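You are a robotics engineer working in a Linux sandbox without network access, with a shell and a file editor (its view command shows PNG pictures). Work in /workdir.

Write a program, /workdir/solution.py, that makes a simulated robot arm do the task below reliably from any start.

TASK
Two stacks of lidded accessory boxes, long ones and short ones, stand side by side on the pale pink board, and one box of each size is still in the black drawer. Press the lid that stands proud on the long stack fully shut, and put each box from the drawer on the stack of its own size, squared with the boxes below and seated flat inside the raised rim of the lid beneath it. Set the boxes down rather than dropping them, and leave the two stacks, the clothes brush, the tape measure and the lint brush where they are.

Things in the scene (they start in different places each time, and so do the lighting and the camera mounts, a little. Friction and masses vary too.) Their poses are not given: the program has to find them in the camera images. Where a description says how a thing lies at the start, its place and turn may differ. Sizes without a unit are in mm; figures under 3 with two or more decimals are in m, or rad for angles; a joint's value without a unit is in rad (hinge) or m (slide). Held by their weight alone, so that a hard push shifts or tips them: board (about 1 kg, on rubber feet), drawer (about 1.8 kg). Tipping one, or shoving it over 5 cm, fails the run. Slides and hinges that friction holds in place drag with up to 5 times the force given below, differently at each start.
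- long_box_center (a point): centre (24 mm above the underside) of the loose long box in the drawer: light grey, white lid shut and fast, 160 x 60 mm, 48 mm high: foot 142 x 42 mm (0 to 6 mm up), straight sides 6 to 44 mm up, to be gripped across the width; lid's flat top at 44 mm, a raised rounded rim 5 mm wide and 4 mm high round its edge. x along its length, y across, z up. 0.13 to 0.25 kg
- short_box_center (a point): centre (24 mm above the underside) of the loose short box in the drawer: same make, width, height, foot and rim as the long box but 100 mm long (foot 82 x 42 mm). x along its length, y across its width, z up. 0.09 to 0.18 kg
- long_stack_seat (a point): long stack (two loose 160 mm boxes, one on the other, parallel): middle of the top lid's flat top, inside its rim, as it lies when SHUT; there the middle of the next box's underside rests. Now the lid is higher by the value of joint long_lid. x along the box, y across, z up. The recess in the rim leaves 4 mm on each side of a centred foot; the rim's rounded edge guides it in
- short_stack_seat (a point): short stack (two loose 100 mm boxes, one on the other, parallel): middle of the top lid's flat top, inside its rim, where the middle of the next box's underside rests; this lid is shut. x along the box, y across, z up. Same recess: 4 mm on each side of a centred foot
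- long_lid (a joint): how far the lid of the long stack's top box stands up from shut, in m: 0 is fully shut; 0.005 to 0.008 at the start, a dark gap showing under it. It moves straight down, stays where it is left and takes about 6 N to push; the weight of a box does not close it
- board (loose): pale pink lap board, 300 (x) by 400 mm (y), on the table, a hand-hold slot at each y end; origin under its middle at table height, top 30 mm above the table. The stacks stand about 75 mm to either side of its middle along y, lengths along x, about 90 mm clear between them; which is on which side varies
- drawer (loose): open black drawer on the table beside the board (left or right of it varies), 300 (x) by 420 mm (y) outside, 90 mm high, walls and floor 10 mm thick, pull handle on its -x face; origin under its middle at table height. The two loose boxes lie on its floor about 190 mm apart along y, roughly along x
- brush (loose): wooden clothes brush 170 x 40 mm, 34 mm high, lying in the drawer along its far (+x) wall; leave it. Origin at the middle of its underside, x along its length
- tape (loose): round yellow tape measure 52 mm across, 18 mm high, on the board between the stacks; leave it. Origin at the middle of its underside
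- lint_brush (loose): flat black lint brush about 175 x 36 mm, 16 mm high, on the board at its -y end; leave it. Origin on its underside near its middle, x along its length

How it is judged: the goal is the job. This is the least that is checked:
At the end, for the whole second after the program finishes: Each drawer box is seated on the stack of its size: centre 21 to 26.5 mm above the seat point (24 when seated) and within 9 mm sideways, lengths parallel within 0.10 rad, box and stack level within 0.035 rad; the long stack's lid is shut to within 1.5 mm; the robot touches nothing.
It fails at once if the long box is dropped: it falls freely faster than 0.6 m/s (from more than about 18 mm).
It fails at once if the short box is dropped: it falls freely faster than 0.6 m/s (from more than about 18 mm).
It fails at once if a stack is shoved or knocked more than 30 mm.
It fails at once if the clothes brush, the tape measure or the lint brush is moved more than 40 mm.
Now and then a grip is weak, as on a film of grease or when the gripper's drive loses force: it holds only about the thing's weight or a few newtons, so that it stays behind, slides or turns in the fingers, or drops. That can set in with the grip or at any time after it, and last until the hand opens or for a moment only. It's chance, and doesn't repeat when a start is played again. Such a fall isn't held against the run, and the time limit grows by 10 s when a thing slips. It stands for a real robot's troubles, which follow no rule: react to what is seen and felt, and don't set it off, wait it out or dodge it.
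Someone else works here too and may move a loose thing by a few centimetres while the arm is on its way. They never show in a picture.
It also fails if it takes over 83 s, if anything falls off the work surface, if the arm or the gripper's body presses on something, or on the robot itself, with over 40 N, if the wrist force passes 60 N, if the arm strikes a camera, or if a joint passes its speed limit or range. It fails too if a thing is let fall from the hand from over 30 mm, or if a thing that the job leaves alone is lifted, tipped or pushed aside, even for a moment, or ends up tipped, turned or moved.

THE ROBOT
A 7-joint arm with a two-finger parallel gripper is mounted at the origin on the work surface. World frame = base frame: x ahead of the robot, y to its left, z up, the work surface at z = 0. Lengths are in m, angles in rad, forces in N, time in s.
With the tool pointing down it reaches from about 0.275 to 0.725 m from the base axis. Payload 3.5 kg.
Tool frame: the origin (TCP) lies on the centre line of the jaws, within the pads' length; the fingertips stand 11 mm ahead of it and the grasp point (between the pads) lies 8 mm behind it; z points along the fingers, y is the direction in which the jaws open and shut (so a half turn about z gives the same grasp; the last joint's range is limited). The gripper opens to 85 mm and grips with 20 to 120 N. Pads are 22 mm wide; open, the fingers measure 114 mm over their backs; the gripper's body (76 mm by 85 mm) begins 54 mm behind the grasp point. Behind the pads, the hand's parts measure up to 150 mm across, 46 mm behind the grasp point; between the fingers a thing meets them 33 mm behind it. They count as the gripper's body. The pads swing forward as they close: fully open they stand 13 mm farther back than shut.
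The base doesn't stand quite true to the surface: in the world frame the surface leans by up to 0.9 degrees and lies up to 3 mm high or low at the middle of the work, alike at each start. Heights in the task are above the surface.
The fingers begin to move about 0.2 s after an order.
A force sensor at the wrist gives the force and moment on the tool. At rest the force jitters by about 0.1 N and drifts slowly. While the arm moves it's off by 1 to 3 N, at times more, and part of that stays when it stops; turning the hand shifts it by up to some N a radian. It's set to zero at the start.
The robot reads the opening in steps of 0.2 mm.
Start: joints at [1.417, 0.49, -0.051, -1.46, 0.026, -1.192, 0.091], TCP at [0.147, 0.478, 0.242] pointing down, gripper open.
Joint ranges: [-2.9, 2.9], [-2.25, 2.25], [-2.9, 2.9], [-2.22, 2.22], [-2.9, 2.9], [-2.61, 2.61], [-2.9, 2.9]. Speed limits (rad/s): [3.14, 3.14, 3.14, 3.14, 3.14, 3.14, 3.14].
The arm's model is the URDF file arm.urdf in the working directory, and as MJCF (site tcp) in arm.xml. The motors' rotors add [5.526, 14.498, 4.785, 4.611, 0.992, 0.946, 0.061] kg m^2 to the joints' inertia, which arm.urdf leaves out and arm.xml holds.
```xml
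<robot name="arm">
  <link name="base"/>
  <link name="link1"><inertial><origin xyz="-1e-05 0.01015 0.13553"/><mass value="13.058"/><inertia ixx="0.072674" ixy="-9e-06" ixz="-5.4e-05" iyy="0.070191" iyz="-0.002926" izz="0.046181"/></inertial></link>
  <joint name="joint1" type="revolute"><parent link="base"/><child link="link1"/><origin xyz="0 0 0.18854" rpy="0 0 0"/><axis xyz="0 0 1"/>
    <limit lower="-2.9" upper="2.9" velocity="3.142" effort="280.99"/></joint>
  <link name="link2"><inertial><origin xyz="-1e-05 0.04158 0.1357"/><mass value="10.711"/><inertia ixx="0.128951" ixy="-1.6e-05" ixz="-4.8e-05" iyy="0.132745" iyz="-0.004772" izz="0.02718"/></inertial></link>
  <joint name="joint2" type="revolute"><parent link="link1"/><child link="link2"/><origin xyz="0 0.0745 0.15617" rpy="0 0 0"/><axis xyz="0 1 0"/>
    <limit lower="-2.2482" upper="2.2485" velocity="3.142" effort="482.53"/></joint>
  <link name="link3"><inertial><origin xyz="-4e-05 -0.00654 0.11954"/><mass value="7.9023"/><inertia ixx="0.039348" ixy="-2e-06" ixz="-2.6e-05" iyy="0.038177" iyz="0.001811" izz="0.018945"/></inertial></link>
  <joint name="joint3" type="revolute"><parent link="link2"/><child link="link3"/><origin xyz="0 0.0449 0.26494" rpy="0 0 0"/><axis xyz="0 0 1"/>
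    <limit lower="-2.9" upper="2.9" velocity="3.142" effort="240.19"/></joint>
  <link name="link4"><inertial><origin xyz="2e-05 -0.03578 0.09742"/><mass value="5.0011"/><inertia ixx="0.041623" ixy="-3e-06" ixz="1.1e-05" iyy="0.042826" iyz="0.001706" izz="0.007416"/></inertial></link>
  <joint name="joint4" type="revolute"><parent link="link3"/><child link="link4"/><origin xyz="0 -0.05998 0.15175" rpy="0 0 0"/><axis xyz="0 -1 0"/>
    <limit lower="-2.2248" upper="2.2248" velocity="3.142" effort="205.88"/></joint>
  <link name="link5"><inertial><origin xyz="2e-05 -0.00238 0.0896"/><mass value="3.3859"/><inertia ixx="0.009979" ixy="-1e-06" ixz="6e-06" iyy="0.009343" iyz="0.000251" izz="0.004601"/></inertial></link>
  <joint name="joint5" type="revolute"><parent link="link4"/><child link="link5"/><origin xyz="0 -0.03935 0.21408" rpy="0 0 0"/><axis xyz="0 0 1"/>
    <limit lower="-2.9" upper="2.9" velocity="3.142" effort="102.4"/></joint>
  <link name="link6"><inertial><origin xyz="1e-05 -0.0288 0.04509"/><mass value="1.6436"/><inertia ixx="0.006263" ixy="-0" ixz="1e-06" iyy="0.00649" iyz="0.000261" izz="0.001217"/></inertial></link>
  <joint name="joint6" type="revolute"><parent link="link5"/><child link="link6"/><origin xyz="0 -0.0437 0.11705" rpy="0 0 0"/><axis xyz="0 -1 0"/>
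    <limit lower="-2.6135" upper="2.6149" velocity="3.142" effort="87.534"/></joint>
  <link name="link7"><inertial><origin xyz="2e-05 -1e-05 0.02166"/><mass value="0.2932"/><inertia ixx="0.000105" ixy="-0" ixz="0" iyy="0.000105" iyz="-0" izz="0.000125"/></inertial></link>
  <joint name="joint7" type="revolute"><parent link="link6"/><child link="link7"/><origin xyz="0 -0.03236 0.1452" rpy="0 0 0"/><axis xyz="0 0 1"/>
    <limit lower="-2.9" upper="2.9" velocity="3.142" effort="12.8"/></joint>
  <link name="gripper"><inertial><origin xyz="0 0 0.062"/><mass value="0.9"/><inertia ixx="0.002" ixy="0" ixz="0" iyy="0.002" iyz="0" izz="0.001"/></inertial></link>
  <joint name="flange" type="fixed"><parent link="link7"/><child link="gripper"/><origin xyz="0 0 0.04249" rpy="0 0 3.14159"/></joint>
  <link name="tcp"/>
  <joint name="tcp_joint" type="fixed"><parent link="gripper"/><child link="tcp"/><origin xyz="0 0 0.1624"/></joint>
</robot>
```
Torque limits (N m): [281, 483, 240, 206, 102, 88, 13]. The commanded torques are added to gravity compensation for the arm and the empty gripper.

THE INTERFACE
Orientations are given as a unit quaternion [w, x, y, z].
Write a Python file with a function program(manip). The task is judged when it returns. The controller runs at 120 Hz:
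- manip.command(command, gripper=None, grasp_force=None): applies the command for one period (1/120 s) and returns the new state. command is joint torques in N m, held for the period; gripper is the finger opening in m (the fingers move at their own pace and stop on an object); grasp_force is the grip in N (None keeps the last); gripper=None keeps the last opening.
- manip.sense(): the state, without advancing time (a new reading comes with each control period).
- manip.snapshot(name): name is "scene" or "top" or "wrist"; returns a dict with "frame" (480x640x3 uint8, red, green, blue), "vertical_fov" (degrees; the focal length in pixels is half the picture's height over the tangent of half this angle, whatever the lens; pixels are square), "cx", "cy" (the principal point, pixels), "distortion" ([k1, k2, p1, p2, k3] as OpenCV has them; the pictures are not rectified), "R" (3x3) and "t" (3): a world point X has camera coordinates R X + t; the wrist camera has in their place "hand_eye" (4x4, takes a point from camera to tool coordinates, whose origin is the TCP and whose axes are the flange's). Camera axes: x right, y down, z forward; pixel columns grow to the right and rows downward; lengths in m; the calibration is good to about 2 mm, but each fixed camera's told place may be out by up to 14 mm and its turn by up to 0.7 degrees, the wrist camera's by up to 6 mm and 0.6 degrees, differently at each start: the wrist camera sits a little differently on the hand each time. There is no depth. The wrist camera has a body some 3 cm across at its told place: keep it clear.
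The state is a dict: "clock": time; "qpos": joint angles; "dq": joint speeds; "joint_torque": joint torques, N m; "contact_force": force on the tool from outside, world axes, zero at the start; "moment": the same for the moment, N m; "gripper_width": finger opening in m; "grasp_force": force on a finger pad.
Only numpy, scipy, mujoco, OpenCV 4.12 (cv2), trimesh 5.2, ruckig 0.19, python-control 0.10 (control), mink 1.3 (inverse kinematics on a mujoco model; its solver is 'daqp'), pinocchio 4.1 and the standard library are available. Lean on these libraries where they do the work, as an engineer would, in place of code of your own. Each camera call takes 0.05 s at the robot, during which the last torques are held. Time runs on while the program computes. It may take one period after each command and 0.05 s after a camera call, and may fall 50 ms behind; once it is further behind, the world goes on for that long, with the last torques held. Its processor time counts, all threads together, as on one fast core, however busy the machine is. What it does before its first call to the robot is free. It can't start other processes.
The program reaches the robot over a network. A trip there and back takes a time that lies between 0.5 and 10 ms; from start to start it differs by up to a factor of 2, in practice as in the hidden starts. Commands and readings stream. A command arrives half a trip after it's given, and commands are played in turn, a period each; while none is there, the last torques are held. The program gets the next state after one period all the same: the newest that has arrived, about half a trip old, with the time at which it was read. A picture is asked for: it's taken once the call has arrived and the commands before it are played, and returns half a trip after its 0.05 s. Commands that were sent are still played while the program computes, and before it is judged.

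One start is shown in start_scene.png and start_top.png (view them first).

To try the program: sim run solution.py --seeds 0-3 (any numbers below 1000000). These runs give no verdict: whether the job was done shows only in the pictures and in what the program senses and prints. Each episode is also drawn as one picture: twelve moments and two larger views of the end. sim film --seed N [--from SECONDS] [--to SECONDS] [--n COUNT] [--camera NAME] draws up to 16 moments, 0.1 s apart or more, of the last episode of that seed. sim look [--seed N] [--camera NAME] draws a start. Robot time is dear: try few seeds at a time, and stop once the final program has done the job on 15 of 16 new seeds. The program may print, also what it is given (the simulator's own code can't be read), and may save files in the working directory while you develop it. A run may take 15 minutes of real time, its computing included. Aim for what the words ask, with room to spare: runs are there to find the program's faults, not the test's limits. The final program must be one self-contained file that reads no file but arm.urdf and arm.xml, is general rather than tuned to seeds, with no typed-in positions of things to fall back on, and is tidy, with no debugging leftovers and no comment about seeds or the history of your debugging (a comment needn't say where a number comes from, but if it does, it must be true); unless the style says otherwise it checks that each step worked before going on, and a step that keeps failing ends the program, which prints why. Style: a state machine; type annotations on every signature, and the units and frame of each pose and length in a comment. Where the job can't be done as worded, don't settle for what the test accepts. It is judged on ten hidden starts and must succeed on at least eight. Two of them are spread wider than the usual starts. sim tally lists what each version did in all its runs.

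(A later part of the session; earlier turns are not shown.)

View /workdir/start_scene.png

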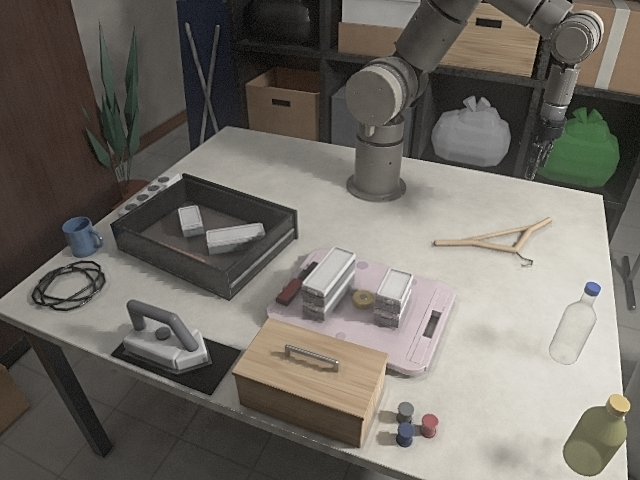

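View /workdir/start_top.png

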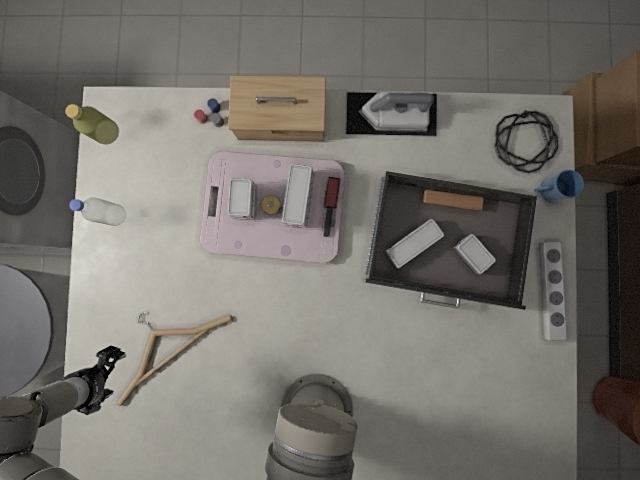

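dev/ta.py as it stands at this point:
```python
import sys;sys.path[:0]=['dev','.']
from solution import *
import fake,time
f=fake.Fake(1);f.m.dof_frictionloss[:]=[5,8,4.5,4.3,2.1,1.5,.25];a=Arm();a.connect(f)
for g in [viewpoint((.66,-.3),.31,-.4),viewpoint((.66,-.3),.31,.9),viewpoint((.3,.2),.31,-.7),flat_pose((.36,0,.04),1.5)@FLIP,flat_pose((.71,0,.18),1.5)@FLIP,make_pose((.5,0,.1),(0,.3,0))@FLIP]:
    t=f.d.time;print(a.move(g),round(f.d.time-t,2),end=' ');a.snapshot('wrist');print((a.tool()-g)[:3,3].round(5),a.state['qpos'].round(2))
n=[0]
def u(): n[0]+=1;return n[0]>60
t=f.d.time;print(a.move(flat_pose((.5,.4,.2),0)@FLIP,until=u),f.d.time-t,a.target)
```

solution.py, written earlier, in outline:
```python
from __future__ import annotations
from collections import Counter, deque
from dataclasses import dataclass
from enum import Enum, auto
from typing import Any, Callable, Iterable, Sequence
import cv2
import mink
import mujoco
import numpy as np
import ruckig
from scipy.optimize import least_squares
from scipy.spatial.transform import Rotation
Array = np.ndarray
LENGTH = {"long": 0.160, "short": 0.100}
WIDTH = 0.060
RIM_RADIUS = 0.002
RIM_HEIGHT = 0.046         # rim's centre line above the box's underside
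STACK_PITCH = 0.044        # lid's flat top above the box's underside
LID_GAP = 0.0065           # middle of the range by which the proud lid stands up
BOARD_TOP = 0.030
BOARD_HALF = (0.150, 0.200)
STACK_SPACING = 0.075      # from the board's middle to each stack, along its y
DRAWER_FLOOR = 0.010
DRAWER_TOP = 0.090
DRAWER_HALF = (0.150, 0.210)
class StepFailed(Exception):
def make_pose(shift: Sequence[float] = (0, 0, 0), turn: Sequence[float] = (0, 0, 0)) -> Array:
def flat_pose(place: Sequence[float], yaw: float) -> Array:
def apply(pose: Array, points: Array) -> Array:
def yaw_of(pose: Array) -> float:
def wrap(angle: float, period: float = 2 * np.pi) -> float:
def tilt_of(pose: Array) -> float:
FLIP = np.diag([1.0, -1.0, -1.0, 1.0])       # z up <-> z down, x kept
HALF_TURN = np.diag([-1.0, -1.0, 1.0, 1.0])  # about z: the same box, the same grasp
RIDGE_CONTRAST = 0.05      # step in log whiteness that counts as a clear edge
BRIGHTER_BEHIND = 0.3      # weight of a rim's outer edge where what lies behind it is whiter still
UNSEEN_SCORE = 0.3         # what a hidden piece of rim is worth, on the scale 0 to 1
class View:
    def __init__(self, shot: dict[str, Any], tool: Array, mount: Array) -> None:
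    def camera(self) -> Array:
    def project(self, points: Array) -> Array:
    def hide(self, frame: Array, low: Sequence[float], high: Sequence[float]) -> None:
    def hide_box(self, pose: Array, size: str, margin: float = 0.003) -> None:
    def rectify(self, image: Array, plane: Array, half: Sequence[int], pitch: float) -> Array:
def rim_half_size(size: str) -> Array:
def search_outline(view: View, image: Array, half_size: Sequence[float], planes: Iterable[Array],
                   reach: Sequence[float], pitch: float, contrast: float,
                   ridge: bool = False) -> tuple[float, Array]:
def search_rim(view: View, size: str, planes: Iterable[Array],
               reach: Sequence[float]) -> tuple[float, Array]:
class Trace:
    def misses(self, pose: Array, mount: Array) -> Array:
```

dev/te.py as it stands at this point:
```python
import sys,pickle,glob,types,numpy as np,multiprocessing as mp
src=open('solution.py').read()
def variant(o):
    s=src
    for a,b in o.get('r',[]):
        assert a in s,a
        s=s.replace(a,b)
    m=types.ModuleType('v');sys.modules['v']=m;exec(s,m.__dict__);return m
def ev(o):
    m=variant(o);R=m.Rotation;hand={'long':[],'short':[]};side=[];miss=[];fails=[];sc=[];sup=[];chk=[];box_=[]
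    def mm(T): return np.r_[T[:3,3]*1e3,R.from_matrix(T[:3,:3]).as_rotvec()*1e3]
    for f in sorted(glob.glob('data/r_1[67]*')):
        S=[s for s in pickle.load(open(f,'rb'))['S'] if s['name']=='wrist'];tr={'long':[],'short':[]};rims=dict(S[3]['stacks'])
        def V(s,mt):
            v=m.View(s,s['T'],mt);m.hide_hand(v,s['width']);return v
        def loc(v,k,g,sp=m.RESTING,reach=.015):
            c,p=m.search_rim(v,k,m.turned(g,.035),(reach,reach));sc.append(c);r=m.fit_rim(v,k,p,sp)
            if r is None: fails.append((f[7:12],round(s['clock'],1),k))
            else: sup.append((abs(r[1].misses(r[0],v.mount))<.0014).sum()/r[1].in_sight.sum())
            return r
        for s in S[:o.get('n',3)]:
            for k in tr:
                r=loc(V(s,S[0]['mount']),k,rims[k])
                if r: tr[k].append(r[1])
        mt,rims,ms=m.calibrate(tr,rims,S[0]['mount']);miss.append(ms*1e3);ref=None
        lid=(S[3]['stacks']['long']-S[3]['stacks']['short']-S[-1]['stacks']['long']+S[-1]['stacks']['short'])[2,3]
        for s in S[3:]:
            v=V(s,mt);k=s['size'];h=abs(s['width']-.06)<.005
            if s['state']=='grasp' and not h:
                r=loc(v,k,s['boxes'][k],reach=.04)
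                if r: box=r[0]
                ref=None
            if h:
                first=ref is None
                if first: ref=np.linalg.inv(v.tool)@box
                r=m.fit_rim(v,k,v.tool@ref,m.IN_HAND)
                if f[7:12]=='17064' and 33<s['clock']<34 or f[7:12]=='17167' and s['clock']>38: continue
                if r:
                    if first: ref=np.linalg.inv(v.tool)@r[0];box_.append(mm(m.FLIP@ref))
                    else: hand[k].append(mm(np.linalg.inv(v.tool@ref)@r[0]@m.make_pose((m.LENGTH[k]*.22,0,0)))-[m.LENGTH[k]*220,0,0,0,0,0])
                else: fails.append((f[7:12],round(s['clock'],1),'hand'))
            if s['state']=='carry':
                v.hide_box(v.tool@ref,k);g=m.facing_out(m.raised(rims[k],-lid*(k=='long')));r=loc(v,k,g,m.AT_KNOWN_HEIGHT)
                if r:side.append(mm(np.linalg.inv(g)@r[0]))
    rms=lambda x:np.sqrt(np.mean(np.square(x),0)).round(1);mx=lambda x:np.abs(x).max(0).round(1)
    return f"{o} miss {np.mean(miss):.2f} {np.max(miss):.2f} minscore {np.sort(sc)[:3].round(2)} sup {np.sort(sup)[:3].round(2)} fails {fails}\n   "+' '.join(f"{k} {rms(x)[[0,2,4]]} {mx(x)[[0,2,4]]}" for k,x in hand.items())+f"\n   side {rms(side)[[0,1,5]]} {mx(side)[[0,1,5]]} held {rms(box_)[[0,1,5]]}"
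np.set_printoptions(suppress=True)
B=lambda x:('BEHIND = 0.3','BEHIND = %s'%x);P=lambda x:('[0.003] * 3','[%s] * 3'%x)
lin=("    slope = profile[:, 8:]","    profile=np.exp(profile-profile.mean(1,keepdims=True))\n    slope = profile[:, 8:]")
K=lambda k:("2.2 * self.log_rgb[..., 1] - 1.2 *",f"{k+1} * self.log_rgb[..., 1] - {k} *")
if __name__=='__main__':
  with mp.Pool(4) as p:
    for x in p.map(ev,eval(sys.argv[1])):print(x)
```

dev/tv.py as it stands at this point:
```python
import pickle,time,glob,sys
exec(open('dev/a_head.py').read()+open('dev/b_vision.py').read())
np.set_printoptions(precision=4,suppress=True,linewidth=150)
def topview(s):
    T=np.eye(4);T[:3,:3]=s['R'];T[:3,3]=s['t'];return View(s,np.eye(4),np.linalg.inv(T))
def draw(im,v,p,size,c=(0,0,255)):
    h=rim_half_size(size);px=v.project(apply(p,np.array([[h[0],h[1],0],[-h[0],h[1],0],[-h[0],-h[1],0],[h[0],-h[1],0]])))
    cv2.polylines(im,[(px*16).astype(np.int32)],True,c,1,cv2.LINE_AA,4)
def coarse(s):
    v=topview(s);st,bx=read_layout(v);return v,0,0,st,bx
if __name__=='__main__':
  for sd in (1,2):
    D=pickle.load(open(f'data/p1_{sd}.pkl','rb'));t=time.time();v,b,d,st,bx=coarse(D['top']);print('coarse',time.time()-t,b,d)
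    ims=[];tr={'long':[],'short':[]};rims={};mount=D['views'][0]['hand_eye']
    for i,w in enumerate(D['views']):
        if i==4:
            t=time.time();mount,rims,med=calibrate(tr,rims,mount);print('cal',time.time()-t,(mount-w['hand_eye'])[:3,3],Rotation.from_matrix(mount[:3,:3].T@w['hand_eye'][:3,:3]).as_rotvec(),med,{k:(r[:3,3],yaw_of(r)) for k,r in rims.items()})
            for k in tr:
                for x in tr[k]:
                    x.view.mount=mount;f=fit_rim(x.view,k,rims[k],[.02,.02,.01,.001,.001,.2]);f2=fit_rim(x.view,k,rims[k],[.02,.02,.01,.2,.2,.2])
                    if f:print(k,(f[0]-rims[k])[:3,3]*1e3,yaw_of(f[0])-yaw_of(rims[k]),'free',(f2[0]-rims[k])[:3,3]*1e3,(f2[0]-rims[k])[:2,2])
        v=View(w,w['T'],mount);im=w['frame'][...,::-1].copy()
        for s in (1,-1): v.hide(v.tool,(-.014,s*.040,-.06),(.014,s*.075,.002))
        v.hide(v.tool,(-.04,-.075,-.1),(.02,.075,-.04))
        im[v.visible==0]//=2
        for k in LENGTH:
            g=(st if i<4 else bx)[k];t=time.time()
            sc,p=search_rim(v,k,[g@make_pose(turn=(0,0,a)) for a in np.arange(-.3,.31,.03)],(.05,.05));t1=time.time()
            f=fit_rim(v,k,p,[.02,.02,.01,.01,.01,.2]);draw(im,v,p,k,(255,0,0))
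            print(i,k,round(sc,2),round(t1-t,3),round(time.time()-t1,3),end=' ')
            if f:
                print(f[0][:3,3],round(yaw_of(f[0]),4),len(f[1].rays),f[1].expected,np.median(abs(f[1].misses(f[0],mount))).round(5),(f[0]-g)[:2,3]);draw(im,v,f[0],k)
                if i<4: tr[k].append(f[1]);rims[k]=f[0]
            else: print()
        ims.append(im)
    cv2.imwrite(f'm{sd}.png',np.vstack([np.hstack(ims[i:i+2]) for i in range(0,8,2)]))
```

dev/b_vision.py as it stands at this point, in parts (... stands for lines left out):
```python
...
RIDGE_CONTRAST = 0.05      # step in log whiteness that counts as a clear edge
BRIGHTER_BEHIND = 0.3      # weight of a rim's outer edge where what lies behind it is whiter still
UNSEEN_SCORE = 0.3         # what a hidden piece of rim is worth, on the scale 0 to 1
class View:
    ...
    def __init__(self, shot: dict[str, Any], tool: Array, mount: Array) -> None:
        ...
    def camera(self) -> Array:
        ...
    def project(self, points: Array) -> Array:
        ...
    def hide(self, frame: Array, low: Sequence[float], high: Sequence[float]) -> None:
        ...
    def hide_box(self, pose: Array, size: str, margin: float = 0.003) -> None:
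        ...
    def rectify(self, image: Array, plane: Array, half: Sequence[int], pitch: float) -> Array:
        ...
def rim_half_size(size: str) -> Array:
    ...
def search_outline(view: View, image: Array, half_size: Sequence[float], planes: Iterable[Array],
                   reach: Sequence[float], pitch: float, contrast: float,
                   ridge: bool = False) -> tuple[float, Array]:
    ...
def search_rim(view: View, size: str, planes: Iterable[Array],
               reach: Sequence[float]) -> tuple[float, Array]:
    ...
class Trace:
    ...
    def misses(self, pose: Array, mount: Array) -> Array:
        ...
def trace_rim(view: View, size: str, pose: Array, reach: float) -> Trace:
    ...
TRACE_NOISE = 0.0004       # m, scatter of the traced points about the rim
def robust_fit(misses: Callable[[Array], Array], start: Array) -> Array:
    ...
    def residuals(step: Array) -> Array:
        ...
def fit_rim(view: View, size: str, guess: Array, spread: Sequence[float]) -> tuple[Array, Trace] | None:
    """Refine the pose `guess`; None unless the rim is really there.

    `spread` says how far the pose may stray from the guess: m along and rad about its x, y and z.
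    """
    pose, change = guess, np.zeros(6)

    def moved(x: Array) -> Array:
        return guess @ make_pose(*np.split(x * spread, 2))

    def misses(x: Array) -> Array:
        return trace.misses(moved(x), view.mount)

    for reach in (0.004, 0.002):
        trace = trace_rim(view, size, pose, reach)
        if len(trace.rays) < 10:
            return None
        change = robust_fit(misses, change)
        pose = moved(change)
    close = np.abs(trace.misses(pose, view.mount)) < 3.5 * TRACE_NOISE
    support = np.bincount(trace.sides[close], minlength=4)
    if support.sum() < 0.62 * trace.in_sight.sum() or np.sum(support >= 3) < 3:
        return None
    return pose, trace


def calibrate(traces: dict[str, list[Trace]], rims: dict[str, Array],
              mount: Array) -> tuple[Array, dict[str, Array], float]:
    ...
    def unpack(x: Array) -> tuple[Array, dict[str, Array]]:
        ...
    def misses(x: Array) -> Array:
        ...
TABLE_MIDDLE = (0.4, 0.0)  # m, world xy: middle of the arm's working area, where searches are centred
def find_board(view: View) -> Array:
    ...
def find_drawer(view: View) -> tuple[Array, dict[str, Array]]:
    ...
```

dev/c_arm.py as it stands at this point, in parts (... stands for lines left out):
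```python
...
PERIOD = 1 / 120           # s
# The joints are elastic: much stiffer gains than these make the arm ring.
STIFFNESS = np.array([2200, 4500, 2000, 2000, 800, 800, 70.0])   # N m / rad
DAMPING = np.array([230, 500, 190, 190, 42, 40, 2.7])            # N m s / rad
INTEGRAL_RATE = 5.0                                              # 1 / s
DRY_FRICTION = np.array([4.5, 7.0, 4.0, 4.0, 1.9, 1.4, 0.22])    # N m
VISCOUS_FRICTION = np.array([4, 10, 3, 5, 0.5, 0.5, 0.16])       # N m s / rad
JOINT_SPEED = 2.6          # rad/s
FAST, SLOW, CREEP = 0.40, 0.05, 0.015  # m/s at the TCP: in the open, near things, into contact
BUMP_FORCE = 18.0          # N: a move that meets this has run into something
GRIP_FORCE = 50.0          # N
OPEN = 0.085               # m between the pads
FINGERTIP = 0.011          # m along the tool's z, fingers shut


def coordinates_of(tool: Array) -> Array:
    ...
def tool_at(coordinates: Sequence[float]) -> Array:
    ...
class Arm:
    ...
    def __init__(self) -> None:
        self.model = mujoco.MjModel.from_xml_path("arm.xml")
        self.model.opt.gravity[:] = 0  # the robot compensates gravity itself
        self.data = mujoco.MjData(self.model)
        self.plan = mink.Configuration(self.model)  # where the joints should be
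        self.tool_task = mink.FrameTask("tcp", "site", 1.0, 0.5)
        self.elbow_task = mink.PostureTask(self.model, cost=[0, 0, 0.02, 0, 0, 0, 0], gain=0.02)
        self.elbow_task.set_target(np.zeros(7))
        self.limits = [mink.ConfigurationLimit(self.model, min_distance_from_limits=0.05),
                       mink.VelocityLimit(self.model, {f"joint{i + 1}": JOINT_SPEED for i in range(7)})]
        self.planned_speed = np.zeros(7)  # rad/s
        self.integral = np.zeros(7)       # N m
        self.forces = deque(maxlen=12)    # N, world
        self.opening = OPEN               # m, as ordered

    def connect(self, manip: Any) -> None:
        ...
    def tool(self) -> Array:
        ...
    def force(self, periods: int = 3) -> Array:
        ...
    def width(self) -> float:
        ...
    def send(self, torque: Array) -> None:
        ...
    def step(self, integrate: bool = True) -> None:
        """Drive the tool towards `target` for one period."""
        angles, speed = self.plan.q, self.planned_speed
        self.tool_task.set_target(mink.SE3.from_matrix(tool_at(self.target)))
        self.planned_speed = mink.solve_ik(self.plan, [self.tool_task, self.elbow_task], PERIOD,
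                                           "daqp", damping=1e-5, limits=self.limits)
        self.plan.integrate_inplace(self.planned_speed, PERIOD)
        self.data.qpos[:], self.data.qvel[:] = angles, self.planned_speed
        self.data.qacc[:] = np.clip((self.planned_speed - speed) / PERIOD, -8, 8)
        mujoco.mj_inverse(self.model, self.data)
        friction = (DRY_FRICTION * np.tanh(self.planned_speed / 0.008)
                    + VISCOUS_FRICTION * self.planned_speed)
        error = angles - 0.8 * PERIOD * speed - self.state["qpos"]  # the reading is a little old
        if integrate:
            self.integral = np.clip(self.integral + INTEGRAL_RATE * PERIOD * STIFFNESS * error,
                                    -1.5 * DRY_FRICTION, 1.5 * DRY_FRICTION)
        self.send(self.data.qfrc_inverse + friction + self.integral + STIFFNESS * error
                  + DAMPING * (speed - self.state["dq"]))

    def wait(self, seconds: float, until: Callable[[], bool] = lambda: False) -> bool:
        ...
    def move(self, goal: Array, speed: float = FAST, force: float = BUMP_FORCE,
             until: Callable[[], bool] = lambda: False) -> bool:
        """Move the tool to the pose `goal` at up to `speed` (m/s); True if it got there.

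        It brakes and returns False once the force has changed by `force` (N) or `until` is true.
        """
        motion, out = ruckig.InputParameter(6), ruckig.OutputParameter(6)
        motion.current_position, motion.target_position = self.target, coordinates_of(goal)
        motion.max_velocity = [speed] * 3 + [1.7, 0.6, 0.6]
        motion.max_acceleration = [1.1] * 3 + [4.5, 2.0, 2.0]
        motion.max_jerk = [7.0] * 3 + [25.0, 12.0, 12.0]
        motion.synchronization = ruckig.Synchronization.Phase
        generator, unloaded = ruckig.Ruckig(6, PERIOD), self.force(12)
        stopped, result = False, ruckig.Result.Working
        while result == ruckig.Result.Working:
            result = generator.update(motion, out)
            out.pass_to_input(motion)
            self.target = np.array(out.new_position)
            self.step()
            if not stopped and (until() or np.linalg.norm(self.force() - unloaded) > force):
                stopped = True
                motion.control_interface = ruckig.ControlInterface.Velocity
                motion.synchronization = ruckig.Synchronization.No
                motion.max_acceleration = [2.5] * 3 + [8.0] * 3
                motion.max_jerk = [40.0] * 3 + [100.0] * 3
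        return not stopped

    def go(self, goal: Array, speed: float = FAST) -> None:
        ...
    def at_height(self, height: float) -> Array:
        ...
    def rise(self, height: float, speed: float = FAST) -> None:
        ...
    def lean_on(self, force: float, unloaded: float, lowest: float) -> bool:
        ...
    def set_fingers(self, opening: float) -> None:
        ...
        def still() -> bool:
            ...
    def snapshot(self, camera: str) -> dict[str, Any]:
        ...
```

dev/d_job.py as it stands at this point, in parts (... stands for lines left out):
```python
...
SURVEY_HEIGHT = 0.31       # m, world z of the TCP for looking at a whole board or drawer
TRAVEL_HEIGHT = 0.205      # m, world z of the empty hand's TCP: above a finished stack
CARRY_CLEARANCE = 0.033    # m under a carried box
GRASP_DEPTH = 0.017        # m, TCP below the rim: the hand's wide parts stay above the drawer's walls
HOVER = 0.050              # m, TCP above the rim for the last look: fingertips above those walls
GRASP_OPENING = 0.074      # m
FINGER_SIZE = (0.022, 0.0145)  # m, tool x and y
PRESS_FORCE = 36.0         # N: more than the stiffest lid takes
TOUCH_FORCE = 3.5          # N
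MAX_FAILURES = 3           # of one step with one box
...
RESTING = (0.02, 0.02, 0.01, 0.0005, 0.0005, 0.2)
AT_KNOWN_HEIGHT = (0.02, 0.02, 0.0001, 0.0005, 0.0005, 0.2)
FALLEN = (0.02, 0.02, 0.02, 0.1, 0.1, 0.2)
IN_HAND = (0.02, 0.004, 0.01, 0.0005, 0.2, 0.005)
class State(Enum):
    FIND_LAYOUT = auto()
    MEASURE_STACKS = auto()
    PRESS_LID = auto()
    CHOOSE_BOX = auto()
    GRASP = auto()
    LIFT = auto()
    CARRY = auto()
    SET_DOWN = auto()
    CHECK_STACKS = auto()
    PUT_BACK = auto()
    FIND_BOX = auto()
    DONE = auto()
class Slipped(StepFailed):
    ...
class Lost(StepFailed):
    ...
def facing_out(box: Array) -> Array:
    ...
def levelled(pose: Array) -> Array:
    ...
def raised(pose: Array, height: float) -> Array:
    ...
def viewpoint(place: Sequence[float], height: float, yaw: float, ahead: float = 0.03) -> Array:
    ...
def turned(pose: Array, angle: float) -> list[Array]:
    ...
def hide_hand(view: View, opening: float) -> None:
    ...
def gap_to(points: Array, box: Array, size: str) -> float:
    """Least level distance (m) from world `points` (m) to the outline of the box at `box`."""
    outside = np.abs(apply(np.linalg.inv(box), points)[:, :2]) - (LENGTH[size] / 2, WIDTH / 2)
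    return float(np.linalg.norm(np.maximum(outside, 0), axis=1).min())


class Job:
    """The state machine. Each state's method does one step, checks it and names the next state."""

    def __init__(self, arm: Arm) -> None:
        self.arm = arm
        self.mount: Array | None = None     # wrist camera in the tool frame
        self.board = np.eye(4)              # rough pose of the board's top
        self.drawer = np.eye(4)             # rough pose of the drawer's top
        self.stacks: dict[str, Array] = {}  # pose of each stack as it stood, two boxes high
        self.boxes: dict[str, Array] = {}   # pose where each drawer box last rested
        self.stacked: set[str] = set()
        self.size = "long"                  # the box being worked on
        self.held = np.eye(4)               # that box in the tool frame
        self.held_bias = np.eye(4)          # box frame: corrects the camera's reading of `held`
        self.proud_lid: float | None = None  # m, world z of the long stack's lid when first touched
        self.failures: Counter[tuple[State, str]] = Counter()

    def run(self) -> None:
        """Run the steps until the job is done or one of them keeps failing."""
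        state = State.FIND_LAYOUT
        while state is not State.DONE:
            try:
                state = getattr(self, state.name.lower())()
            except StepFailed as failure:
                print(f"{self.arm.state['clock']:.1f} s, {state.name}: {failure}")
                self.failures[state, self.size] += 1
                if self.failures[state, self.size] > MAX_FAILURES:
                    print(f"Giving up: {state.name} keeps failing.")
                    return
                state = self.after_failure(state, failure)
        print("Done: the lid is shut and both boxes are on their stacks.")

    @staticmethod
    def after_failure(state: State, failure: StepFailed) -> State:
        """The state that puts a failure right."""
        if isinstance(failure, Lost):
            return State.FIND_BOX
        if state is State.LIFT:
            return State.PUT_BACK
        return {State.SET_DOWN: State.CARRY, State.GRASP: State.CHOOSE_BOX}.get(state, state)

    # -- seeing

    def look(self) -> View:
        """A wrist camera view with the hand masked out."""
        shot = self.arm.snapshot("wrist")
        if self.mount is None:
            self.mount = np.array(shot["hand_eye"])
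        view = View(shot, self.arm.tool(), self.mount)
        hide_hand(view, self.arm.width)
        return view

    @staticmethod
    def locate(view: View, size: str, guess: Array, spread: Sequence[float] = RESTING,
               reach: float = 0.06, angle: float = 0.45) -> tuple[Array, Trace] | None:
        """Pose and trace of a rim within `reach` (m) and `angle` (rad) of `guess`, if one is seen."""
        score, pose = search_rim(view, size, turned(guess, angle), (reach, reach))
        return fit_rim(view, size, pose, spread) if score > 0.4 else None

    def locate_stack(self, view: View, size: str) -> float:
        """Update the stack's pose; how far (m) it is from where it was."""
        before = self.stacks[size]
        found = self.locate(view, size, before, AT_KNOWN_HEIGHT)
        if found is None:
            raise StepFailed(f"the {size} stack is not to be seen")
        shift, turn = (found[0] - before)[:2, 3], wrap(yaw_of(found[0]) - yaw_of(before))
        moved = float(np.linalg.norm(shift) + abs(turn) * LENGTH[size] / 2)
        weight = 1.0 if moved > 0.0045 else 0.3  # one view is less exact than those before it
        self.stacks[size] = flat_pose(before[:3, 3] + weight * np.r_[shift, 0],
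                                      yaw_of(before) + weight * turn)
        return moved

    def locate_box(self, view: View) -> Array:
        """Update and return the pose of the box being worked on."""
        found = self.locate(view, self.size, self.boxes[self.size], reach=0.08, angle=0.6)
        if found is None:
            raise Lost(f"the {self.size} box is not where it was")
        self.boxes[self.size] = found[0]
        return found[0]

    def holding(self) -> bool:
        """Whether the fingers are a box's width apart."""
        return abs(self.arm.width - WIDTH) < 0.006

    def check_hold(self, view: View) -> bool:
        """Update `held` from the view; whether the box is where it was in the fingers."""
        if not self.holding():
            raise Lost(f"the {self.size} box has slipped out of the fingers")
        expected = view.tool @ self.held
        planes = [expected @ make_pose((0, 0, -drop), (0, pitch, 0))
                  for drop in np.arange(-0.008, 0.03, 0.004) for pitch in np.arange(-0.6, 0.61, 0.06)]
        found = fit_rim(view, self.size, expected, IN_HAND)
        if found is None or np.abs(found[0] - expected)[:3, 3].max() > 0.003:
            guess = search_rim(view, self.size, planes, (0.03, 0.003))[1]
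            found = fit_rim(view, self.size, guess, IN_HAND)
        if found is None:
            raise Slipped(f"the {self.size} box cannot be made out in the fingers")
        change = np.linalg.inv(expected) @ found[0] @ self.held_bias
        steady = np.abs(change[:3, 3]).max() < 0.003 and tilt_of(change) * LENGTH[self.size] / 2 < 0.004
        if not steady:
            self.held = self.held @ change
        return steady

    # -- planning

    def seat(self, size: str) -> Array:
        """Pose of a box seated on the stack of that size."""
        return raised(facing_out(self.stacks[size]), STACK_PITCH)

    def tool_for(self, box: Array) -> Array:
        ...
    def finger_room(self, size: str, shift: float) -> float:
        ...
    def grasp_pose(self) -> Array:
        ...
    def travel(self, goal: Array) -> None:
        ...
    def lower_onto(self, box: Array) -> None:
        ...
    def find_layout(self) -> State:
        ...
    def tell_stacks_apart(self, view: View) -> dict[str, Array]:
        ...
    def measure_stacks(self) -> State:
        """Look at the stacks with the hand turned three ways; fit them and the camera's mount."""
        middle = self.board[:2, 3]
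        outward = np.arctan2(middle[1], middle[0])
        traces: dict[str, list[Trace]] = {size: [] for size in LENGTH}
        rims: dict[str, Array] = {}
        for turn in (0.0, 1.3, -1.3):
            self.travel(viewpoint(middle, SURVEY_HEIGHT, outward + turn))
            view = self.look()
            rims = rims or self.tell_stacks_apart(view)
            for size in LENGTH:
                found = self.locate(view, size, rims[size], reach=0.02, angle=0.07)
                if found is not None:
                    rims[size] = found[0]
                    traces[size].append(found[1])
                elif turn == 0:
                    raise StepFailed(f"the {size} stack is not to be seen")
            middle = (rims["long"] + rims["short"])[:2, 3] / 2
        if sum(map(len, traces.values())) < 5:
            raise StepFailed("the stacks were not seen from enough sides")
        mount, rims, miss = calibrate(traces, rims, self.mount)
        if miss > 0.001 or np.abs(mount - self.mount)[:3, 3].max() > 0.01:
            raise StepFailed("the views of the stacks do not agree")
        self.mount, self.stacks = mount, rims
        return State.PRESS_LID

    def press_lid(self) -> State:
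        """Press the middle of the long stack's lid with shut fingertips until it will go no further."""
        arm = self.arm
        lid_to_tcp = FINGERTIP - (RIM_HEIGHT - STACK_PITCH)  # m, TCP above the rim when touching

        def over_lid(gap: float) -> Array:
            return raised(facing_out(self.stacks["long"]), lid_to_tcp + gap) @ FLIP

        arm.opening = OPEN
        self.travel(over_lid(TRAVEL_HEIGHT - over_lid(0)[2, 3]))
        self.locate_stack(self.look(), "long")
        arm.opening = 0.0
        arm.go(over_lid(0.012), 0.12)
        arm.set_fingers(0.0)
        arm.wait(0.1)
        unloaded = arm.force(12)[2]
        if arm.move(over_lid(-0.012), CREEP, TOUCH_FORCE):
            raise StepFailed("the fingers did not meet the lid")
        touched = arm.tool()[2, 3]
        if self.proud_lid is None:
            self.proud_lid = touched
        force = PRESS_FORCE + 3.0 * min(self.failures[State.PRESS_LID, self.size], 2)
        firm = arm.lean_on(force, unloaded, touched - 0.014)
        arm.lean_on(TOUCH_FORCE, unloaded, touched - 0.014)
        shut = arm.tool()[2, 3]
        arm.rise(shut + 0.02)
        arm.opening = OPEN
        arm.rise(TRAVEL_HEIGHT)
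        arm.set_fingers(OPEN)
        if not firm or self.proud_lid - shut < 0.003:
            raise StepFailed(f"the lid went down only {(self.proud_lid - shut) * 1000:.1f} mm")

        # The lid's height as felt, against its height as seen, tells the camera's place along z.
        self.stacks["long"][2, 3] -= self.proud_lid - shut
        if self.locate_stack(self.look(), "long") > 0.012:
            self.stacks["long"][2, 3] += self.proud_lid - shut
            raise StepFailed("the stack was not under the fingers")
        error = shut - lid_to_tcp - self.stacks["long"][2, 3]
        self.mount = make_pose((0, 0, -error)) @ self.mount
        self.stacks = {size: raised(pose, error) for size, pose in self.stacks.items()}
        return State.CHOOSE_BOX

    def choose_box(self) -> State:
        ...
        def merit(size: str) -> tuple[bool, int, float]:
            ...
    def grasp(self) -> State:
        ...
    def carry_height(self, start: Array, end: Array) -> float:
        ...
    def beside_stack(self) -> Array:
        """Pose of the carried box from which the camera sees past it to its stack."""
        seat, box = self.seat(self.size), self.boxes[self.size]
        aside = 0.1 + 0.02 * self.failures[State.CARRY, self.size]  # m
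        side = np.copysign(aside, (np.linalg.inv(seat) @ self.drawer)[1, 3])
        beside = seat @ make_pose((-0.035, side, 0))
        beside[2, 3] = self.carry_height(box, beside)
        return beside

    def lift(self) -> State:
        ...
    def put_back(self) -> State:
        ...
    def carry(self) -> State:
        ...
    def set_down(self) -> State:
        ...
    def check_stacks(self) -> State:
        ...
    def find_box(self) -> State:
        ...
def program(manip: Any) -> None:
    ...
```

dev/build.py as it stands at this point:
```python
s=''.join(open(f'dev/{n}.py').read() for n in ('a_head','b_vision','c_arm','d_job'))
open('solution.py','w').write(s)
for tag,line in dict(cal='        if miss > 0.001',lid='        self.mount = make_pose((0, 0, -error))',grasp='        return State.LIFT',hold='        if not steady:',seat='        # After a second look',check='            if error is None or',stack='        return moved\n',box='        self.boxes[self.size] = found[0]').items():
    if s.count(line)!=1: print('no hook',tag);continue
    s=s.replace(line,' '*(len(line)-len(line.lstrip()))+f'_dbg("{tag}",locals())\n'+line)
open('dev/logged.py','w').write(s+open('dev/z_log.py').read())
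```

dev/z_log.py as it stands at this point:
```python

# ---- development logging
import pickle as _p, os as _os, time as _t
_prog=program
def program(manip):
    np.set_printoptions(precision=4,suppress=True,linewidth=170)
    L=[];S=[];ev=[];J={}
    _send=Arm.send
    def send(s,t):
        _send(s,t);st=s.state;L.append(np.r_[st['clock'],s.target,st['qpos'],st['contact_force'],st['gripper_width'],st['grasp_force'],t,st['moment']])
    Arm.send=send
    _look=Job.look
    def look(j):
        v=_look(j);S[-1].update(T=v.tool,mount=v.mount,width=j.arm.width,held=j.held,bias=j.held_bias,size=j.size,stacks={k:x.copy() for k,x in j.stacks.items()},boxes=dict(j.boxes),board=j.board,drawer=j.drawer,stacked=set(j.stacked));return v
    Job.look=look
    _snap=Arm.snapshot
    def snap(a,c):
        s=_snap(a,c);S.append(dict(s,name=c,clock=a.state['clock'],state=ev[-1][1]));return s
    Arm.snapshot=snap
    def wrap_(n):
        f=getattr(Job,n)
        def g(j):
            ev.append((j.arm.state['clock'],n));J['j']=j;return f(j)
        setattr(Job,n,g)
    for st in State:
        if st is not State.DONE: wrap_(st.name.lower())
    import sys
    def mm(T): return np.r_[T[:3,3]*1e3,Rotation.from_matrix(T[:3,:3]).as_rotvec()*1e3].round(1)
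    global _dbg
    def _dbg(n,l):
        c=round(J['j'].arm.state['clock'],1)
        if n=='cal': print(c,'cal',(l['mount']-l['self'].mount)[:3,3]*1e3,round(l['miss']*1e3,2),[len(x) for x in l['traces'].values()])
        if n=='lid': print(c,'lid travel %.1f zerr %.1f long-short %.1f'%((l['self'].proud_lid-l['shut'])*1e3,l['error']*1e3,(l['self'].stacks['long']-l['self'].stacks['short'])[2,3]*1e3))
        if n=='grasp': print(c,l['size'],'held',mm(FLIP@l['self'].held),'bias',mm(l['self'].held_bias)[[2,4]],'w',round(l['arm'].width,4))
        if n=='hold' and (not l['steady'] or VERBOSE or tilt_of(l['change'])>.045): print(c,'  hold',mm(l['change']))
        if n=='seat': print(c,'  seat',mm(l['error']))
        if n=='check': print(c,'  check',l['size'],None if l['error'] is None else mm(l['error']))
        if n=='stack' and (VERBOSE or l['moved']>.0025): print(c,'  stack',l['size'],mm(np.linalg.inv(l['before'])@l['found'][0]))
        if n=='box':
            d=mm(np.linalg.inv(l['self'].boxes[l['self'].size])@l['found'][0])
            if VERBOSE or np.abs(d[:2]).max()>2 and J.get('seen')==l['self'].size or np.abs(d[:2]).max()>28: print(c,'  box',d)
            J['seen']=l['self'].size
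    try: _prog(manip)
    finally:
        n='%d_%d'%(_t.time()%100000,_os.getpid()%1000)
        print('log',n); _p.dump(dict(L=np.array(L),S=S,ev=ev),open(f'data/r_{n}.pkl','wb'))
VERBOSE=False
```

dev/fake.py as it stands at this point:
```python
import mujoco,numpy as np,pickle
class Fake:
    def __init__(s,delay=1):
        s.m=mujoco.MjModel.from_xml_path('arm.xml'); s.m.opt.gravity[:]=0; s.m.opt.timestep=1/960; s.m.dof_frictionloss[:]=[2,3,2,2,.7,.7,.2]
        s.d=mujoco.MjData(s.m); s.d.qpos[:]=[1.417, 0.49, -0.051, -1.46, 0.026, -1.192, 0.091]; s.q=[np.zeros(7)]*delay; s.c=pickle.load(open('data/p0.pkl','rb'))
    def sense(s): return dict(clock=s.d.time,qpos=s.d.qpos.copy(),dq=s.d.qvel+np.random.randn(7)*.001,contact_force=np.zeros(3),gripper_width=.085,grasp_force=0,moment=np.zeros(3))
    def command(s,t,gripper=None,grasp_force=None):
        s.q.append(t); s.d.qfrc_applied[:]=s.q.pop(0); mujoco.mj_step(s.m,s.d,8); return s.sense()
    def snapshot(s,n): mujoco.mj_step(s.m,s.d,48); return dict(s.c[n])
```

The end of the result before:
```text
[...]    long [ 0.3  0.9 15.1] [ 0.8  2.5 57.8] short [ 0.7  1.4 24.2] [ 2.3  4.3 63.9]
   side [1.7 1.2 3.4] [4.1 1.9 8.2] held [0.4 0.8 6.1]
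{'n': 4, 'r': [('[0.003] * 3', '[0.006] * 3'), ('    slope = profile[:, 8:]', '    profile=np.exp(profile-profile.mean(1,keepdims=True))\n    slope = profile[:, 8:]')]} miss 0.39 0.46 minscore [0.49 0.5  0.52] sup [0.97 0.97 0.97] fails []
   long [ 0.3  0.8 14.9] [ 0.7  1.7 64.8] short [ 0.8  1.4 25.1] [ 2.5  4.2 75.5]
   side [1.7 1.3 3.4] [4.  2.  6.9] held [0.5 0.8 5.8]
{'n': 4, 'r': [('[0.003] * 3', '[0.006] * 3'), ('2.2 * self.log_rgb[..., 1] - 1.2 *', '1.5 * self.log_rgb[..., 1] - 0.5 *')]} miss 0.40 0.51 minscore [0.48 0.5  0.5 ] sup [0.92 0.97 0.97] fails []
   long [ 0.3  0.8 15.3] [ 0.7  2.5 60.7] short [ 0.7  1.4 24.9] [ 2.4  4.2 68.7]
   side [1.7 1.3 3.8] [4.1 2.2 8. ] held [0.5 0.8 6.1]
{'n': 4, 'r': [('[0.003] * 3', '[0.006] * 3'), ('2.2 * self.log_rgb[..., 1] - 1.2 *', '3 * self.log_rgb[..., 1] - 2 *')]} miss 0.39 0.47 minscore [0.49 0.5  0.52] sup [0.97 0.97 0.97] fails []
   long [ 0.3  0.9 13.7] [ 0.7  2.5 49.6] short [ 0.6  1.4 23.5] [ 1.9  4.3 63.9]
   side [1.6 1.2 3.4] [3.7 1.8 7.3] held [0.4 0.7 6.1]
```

```bash
cd /workdir; sed -i 's/held {rms(box_)\[\[0,1,5\]\]}"/held {rms(box_)[[0,1,5]]} meanside {np.mean(side,0).round(1)} meanheld {np.mean(box_,0).round(1)}"+(str(np.array(side)[:,[0,1]].T.round(1)) if o.get("v") else "")/' dev/te.py
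cat >> dev/te.py <<'E'
E
python3 - <<'E'
s=open('/workdir/dev/te.py').read()
s=s.replace("if __name__","LEAN=(\"poses = {size: flat_pose(rim[:3, 3] + change[:3], yaw_of(rim) + change[3])\",\"poses = {size: make_pose(rim[:3, 3] + change[:3],(0.011,0,0))@flat_pose((0,0,0), yaw_of(rim) + change[3])\")\nRR=lambda r:[('RIM_RADIUS = 0.002\\n',f'RIM_RADIUS = {r}\\n'),('RIM_HEIGHT = 0.046 ',f'RIM_HEIGHT = {.048-r} ')]\nFOC=lambda k:('focal = rows',f'focal = {k}*rows')\nif __name__")
open('/workdir/dev/te.py','w').write(s)
E
OMP_NUM_THREADS=1 python3 dev/te.py "[dict(n=4,v=1),dict(n=4,r=[LEAN]),dict(n=4,r=[P(.0005)]),dict(n=4,r=RR(.00225)),dict(n=4,r=[FOC(1.005)]),dict(n=4,r=[FOC(.995)]),dict(n=4,r=[('(0.02, 0.02, 0.0001,','(0.02, 0.02, 0.01,')])]"
```

```text
{'n': 4, 'v': 1} miss 0.39 0.47 minscore [0.49 0.5  0.5 ] sup [0.95 0.96 0.97] fails []
   long [ 0.3  0.9 13.5] [ 0.7  2.6 52.1] short [ 0.7  1.4 21.6] [ 2.   4.1 65.7]
   side [1.5 1.2 3.5] [3.4 1.8 8.1] held [0.4 0.7 5.5] meanside [-0.8 -0.6 -0.1  0.   0.  -1.2] meanheld [  0.1   0.4  14.7  -0.3 -16.8  -4.3][[-0.6 -0.1  1.1 -1.3  0.2 -1.4 -0.5 -0.5  0.7  1.  -1.3 -0.1 -0.1 -0.2
  -0.4 -2.5 -2.9 -3.2 -3.1 -3.4 -0.5  0.6 -0.4  0.4 -1.  -0.2]
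 [ 0.3 -0.4  0.9 -1.6 -1.6 -1.  -1.8  0.1 -0.6 -0.6 -1.3 -1.6 -1.7 -1.
   0.9 -1.5 -1.7 -1.7 -1.5 -1.7 -0.2  1.2 -0.4  1.   0.2  1.4]]
{'n': 4, 'r': [('poses = {size: flat_pose(rim[:3, 3] + change[:3], yaw_of(rim) + change[3])', 'poses = {size: make_pose(rim[:3, 3] + change[:3],(0.011,0,0))@flat_pose((0,0,0), yaw_of(rim) + change[3])')]} miss 0.41 0.52 minscore [0.47 0.48 0.49] sup [0.95 0.96 0.96] fails []
   long [ 0.3  0.9 15.4] [ 0.7  2.5 57.5] short [ 0.7  1.4 24. ] [ 2.3  4.3 63.8]
   side [1.4 1.2 3.2] [3.1 1.9 7.2] held [0.5 0.7 6. ] meanside [-0.7 -0.6 -0.2 -0.   0.  -1. ] meanheld [  0.2   0.4  14.8  -0.3 -16.6  -4.9]
{'n': 4, 'r': [('[0.003] * 3', '[0.0005] * 3')]} miss 0.41 0.50 minscore [0.49 0.51 0.52] sup [0.95 0.96 0.97] fails []
   long [ 0.3  0.9 14.6] [ 0.7  2.6 52.8] short [ 0.7  1.4 24.2] [ 2.1  4.3 64.3]
   side [1.  1.1 3.6] [2.1 1.7 7.5] held [0.6 0.6 3.8] meanside [-0.3 -0.5 -0.1  0.   0.  -0.4] meanheld [  0.4   0.4  14.8  -0.3 -15.1  -2.7]
{'n': 4, 'r': [('RIM_RADIUS = 0.002\n', 'RIM_RADIUS = 0.00225\n'), ('RIM_HEIGHT = 0.046 ', 'RIM_HEIGHT = 0.04575 ')]} miss 0.47 0.60 minscore [0.46 0.49 0.5 ] sup [0.92 0.93 0.94] fails []
   long [ 0.6  1.2 15.2] [ 1.3  2.8 46.8] short [ 0.7  1.8 26.8] [ 1.5  5.4 72.7]
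   side [1.7 0.8 3.6] [4.  1.7 9.4] held [0.6 0.4 5.4] meanside [-1.1 -0.6 -0.1  0.   0.  -1. ] meanheld [  0.1   0.3  16.1  -0.3 -19.5  -3.7]
{'n': 4, 'r': [('focal = rows', 'focal = 1.005*rows')]} miss 0.41 0.54 minscore [0.49 0.49 0.49] sup [0.9  0.92 0.96] fails []
   long [ 0.3  0.9 14.9] [ 0.7  2.6 56.9] short [ 0.7  1.4 23. ] [ 2.1  4.2 60.3]
   side [1.4 1.2 3. ] [3.  1.9 5.6] held [0.6 0.7 5.7] meanside [-0.5 -0.6 -0.   0.   0.  -0.7] meanheld [  0.4   0.4  14.1  -0.3 -16.6  -4.8]
{'n': 4, 'r': [('focal = rows', 'focal = 0.995*rows')]} miss 0.38 0.47 minscore [0.52 0.52 0.53] sup [0.95 0.97 0.97] fails []
   long [ 0.3  0.9 15.5] [ 0.8  2.4 58.1] short [ 0.6  1.4 23.9] [ 2.   4.1 65. ]
   side [1.7 1.2 4. ] [4.1 1.8 9.1] held [0.5 0.8 6.3] meanside [-1.  -0.6 -0.3  0.  -0.  -1.1] meanheld [ -0.2   0.5  15.3  -0.3 -16.6  -3.9]
{'n': 4, 'r': [('(0.02, 0.02, 0.0001,', '(0.02, 0.02, 0.01,')]} miss 0.39 0.47 minscore [0.49 0.5  0.5 ] sup [0.91 0.96 0.97] fails []
   long [ 0.3  0.9 13.5] [ 0.7  2.6 52.1] short [ 0.7  1.4 21.6] [ 2.   4.1 65.7]
   side [1.5 1.5 3.5] [3.8 2.4 7.8] held [0.4 0.7 5.5] meanside [-0.9 -0.5 -0.7  0.   0.1 -1.1] meanheld [  0.1   0.4  14.7  -0.3 -16.8  -4.3]
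```

```bash
cd /workdir; python3 - <<'E'
def sub(s,a,b):
    assert s.count(a)==1,a
    return s.replace(a,b)
s=open('dev/b_vision.py').read()
s=sub(s,"[0.003] * 3","[0.001] * 3");s=sub(s,"0.62 * trace","0.72 * trace")
open('dev/b_vision.py','w').write(s)

s=open('dev/c_arm.py').read()
s=sub(s,"JOINT_SPEED = 2.6          # rad/s\n","JOINT_SPEED = 2.3          # rad/s\nELBOW_BEND = 0.25          # rad kept in the elbow; beyond the reach this gives, the tool leans instead\n")
s=sub(s,"        self.data = mujoco.MjData(self.model)\n","        self.model.jnt_range[:] += (0.03, -0.03)\n        self.model.jnt_range[3, 1] = -ELBOW_BEND\n        self.model.opt.disableflags |= mujoco.mjtDisableBit.mjDSBL_CONSTRAINT\n        self.data = mujoco.MjData(self.model)\n")
s=sub(s,'"site", 1.0, 0.5)','"site", position_cost=1.0, orientation_cost=0.07)')
s=sub(s,"cost=[0, 0, 0.02, 0, 0, 0, 0]","cost=[0, 0, 0.01, 0, 0, 0, 0]").replace("damping=1e-5","damping=1e-6")
s=sub(s,"min_distance_from_limits=0.05","gain=0.06")
s=sub(s,"        motion.max_acceleration = [1.1] * 3 + [4.5, 2.0, 2.0]\n        motion.max_jerk = [7.0] * 3 + [25.0, 12.0, 12.0]\n","""        # Near full stretch a small move of the tool is a large one of the elbow: go gently there.
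        stretch = max(np.linalg.norm(self.target[:3]), np.linalg.norm(goal[:3, 3]))  # m from the base
        gentle = np.interp(stretch, (0.68, 0.74), (1.0, 0.4))
        motion.max_acceleration = [1.1 * gentle] * 3 + [4.5, 2.0 * gentle, 2.0 * gentle]
        motion.max_jerk = [7.0 * gentle] * 3 + [25.0, 12.0 * gentle, 12.0 * gentle]
""")
open('dev/c_arm.py','w').write(s)

s=open('dev/d_job.py').read()
s=sub(s,"if score > 0.4 else","if score > 0.35 else")
a=s.index("        change = np.linalg.inv(expected) @ found[0] @ self.held_bias");b=s.index("    # -- planning")
s=s[:a]+'''        # The reading is surest halfway from the fingers to the box's near end, and least sure in pitch.
        pivot = make_pose((LENGTH[self.size] / 4, 0, 0))
        change = np.linalg.inv(expected @ pivot) @ found[0] @ self.held_bias @ pivot
        shift, pitch = change[:3, 3] * (1, 0, 1), np.arcsin(change[0, 2])  # m, rad; box frame
        pitched = abs(pitch) * LENGTH[self.size] / 2 > 0.0055
        steady = not pitched and np.abs(shift).max() < 0.0035
        if not steady:
            self.held = self.held @ pivot @ make_pose(shift, (0, pitch * pitched, 0)) @ np.linalg.inv(pivot)
        return steady

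'''+s[b:]
a=s.index('        """Look at the stacks with the hand');b=s.index("        if sum(map(len")
s=s[:a]+'''        """Look at the stacks from four poses of the hand; fit them and the camera's mount."""
        traces: dict[str, list[Trace]] = {size: [] for size in LENGTH}

        def trace_both(view: View) -> None:
            for size in LENGTH:
                found = self.locate(view, size, rims[size], reach=0.02, angle=0.07)
                if found is not None:
                    rims[size] = found[0]
                    traces[size].append(found[1])

        outward = np.arctan2(self.board[1, 3], self.board[0, 3])
        self.travel(viewpoint(self.board[:2, 3], SURVEY_HEIGHT, outward))
        view = self.look()
        rims = self.tell_stacks_apart(view)
        trace_both(view)
        if not all(traces.values()):
            self.board = make_pose((*(rims["long"] + rims["short"] - 2 * self.board)[:2, 3] / 4, 0)) @ self.board
            raise StepFailed("the two stacks are not to be seen on the board")
        for turn in (1.3, -1.3):
            self.travel(viewpoint((rims["long"] + rims["short"])[:2, 3] / 2, SURVEY_HEIGHT, outward + turn))
            trace_both(self.look())
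        self.travel(viewpoint(rims["long"][:2, 3], TRAVEL_HEIGHT, yaw_of(facing_out(rims["long"])), 0))
        trace_both(self.look())
'''+s[b:]
s=sub(s,"        if sum(map(len, traces.values())) < 5:","        if max(map(len, traces.values())) < 4 or min(map(len, traces.values())) < 2:")
s=sub(s,'''            self.board = make_pose((*(rims["long"] + rims["short"] - 2 * self.board)[:2, 3] / 4, 0)) @ self.board\n''','')
s=sub(s,'''        self.travel(over_lid(TRAVEL_HEIGHT - over_lid(0)[2, 3]))
''','''        stack = facing_out(self.stacks["long"])
        self.travel(viewpoint(stack[:2, 3], TRAVEL_HEIGHT, yaw_of(stack), 0))
''')
s=sub(s,"                state = self.after_failure(state, failure)\n","                if not isinstance(failure, Slipped):\n                    self.arm.wait(0.2)\n                state = self.after_failure(state, failure)\n")
s=sub(s,'''        aside = 0.1 + 0.02 * self.failures[State.CARRY, self.size]  # m
        side = np.copysign(aside, (np.linalg.inv(seat) @ self.drawer)[1, 3])
''','''        extra = 0.01 * self.failures[State.CARRY, self.size]  # m farther aside and higher
        side = np.copysign(0.1 + extra, (np.linalg.inv(seat) @ self.drawer)[1, 3])
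''').replace("beside[2, 3] = self.carry_height(box, beside)","beside[2, 3] = self.carry_height(box, beside) + extra")
open('dev/d_job.py','w').write(s)
s=open('dev/z_log.py').read()
s=s.replace("tilt_of(l['change'])>.045","tilt_of(l['change'])>.06")
s=s.replace("        print('log',n);","        A=np.array(L);g=A[abs(A[:,17]-.06)<.002,18];print('weak ticks',int((g<45).sum()),end=' ')\n        print('log',n);")
open('dev/z_log.py','w').write(s)
E
python3 dev/build.py
cat > dev/fake.py <<'E'
import mujoco,numpy as np,pickle
class Fake:
    def __init__(s,delay=1):
        s.m=mujoco.MjModel.from_xml_path('arm.xml'); s.m.opt.gravity[:]=0; s.h=s.m.opt.timestep=1/2400;s.B=s.m.dof_armature.copy();s.m.dof_armature[:]=.01
        s.d=mujoco.MjData(s.m); s.d.qpos[:]=[1.417, 0.49, -0.051, -1.46, 0.026, -1.192, 0.091]; s.q=[np.zeros(7)]*delay; s.c=pickle.load(open('data/p0.pkl','rb'))
        s.th=s.d.qpos.copy();s.w=np.zeros(7);s.K=np.array([5500,9000,4300,4000,1800,2000,1000.]);s.t=np.zeros(7);s.peak=np.zeros(7);s.acc=0
    def sense(s): return dict(clock=s.d.time,qpos=s.d.qpos.copy(),dq=s.w+np.random.randn(7)*.001,contact_force=np.zeros(3),gripper_width=.085,grasp_force=0,moment=np.zeros(3))
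    def run(s,n):
        for _ in range(n):
            f=s.K*(s.th-s.d.qpos+.004*(s.w-s.d.qvel));s.d.qfrc_applied[:]=f;mujoco.mj_step(s.m,s.d)
            w=s.w+s.h*(s.t-f-np.array([4,12,3,5,.5,.5,.16])*s.w)/s.B;s.w=np.sign(w)*np.maximum(abs(w)-s.h*np.array([5,8,4.5,4.3,2.1,1.5,.25])/s.B,0);s.th+=s.h*s.w
        s.peak=np.maximum(s.peak,abs(s.d.qvel))
    def command(s,t,gripper=None,grasp_force=None):
        s.q.append(t); s.t=s.q.pop(0); s.run(20); return s.sense()
    def snapshot(s,n): s.run(120); return dict(s.c[n])
E
cat > dev/ta.py <<'E'
import sys;sys.path[:0]=['dev','.']
from solution import *
import fake,time
np.set_printoptions(suppress=True,linewidth=170)
f=fake.Fake(1);a=Arm();a.connect(f);P=lambda x,y,z,w=0:flat_pose((x,y,z),w)@FLIP
st=a.step;E=[]
def step(**k): st(**k);E.append(np.linalg.norm(a.tool()[:3,3]-a.target[:3]))
a.step=step
for g in [viewpoint((.7,-.3),.31,-.4),viewpoint((.7,-.3),.31,.9),viewpoint((.3,.2),.31,-.7),P(.36,0,.04,1.5),P(.33,0,.04,1.5),P(.45,-.3,.19),P(.65,.2,.19),P(.67,.3,.19),P(.67,.3,.155),P(.67,.3,.21),P(.45,-.3,.21),P(.7,-.2,.21),P(.7,-.2,.04),P(.7,-.2,.2),P(.4,.3,.2),make_pose((.72,0,.19),(0,.3,0))@FLIP,make_pose((.72,0,.19),(0,-.3,0))@FLIP,P(.4,.3,.2)]:
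    t=f.d.time;f.peak*=0;E.clear();a.move(g);print(round(f.d.time-t,2),end=' ');a.snapshot('wrist');print(((a.tool()-g)[:3,3]*1e3).round(1),'tilt',round(tilt_of(np.linalg.inv(g)@a.tool()),3),'maxerr',round(max(E)*1e3,1),a.state['qpos'][2:4].round(2),f.peak.max().round(2))
E
python3 dev/ta.py
```

```text
2.67 [0.1 0.3 0.1] tilt 0.0 maxerr 3.5 [ 0.  -0.5] 1.46
1.33 [ 0.2  0.4 -0. ] tilt 0.0 maxerr 0.7 [ 0.  -0.5] 1.75
2.07 [-0.5  0.6 -0. ] tilt 0.001 maxerr 3.6 [-0.02 -1.79] 2.31
1.86 [-0.2  0.4 -0.1] tilt 0.001 maxerr 2.0 [ 0.   -2.17] 2.24
0.52 [-0.  -0.3 -0.2] tilt 0.001 maxerr 1.0 [-0.1  -2.19] 0.72
1.44 [ 0.   0.  -0.1] tilt 0.0 maxerr 3.3 [-0.   -1.41] 1.15
1.9 [ 0.1 -0.4  0.1] tilt 0.0 maxerr 3.5 [ 0.   -0.68] 1.12
1.12 [-0.7  0.4 -0.4] tilt 0.004 maxerr 6.5 [ 0.6  -0.27] 1.95
0.75 [ 0.2 -0.4  0.5] tilt 0.002 maxerr 8.4 [ 0.28 -0.25] 0.84
0.88 [-11.4   8.5 -13.9] tilt 0.021 maxerr 7.2 [ 0.81 -0.5 ] 4.59
2.57 [0.  0.  0.2] tilt 0.001 maxerr 40.2 [ 0.   -1.38] 4.47
1.67 [ 0.1  1.2 -0.4] tilt 0.004 maxerr 8.6 [ 0.59 -0.25] 2.14
1.42 [ 0.  -0.3 -0.3] tilt 0.0 maxerr 3.9 [ 0.01 -0.48] 1.1
1.37 [-0.   0.6 -0.5] tilt 0.002 maxerr 2.5 [ 0.48 -0.25] 1.19
2.32 [ 0.1 -0.1  0.1] tilt 0.001 maxerr 3.4 [ 0.   -1.55] 1.53
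1.87 [-13.1  18.9 -11.4] tilt 0.148 maxerr 11.6 [ 1.72 -0.66] 3.67
1.92 [0.3 0.2 0.3] tilt 0.001 maxerr 39.6 [-0.03 -1.09] 3.99
1.87 [ 0.1 -0.4 -0.3] tilt 0.001 maxerr 3.1 [-0.   -1.55] 0.73
```

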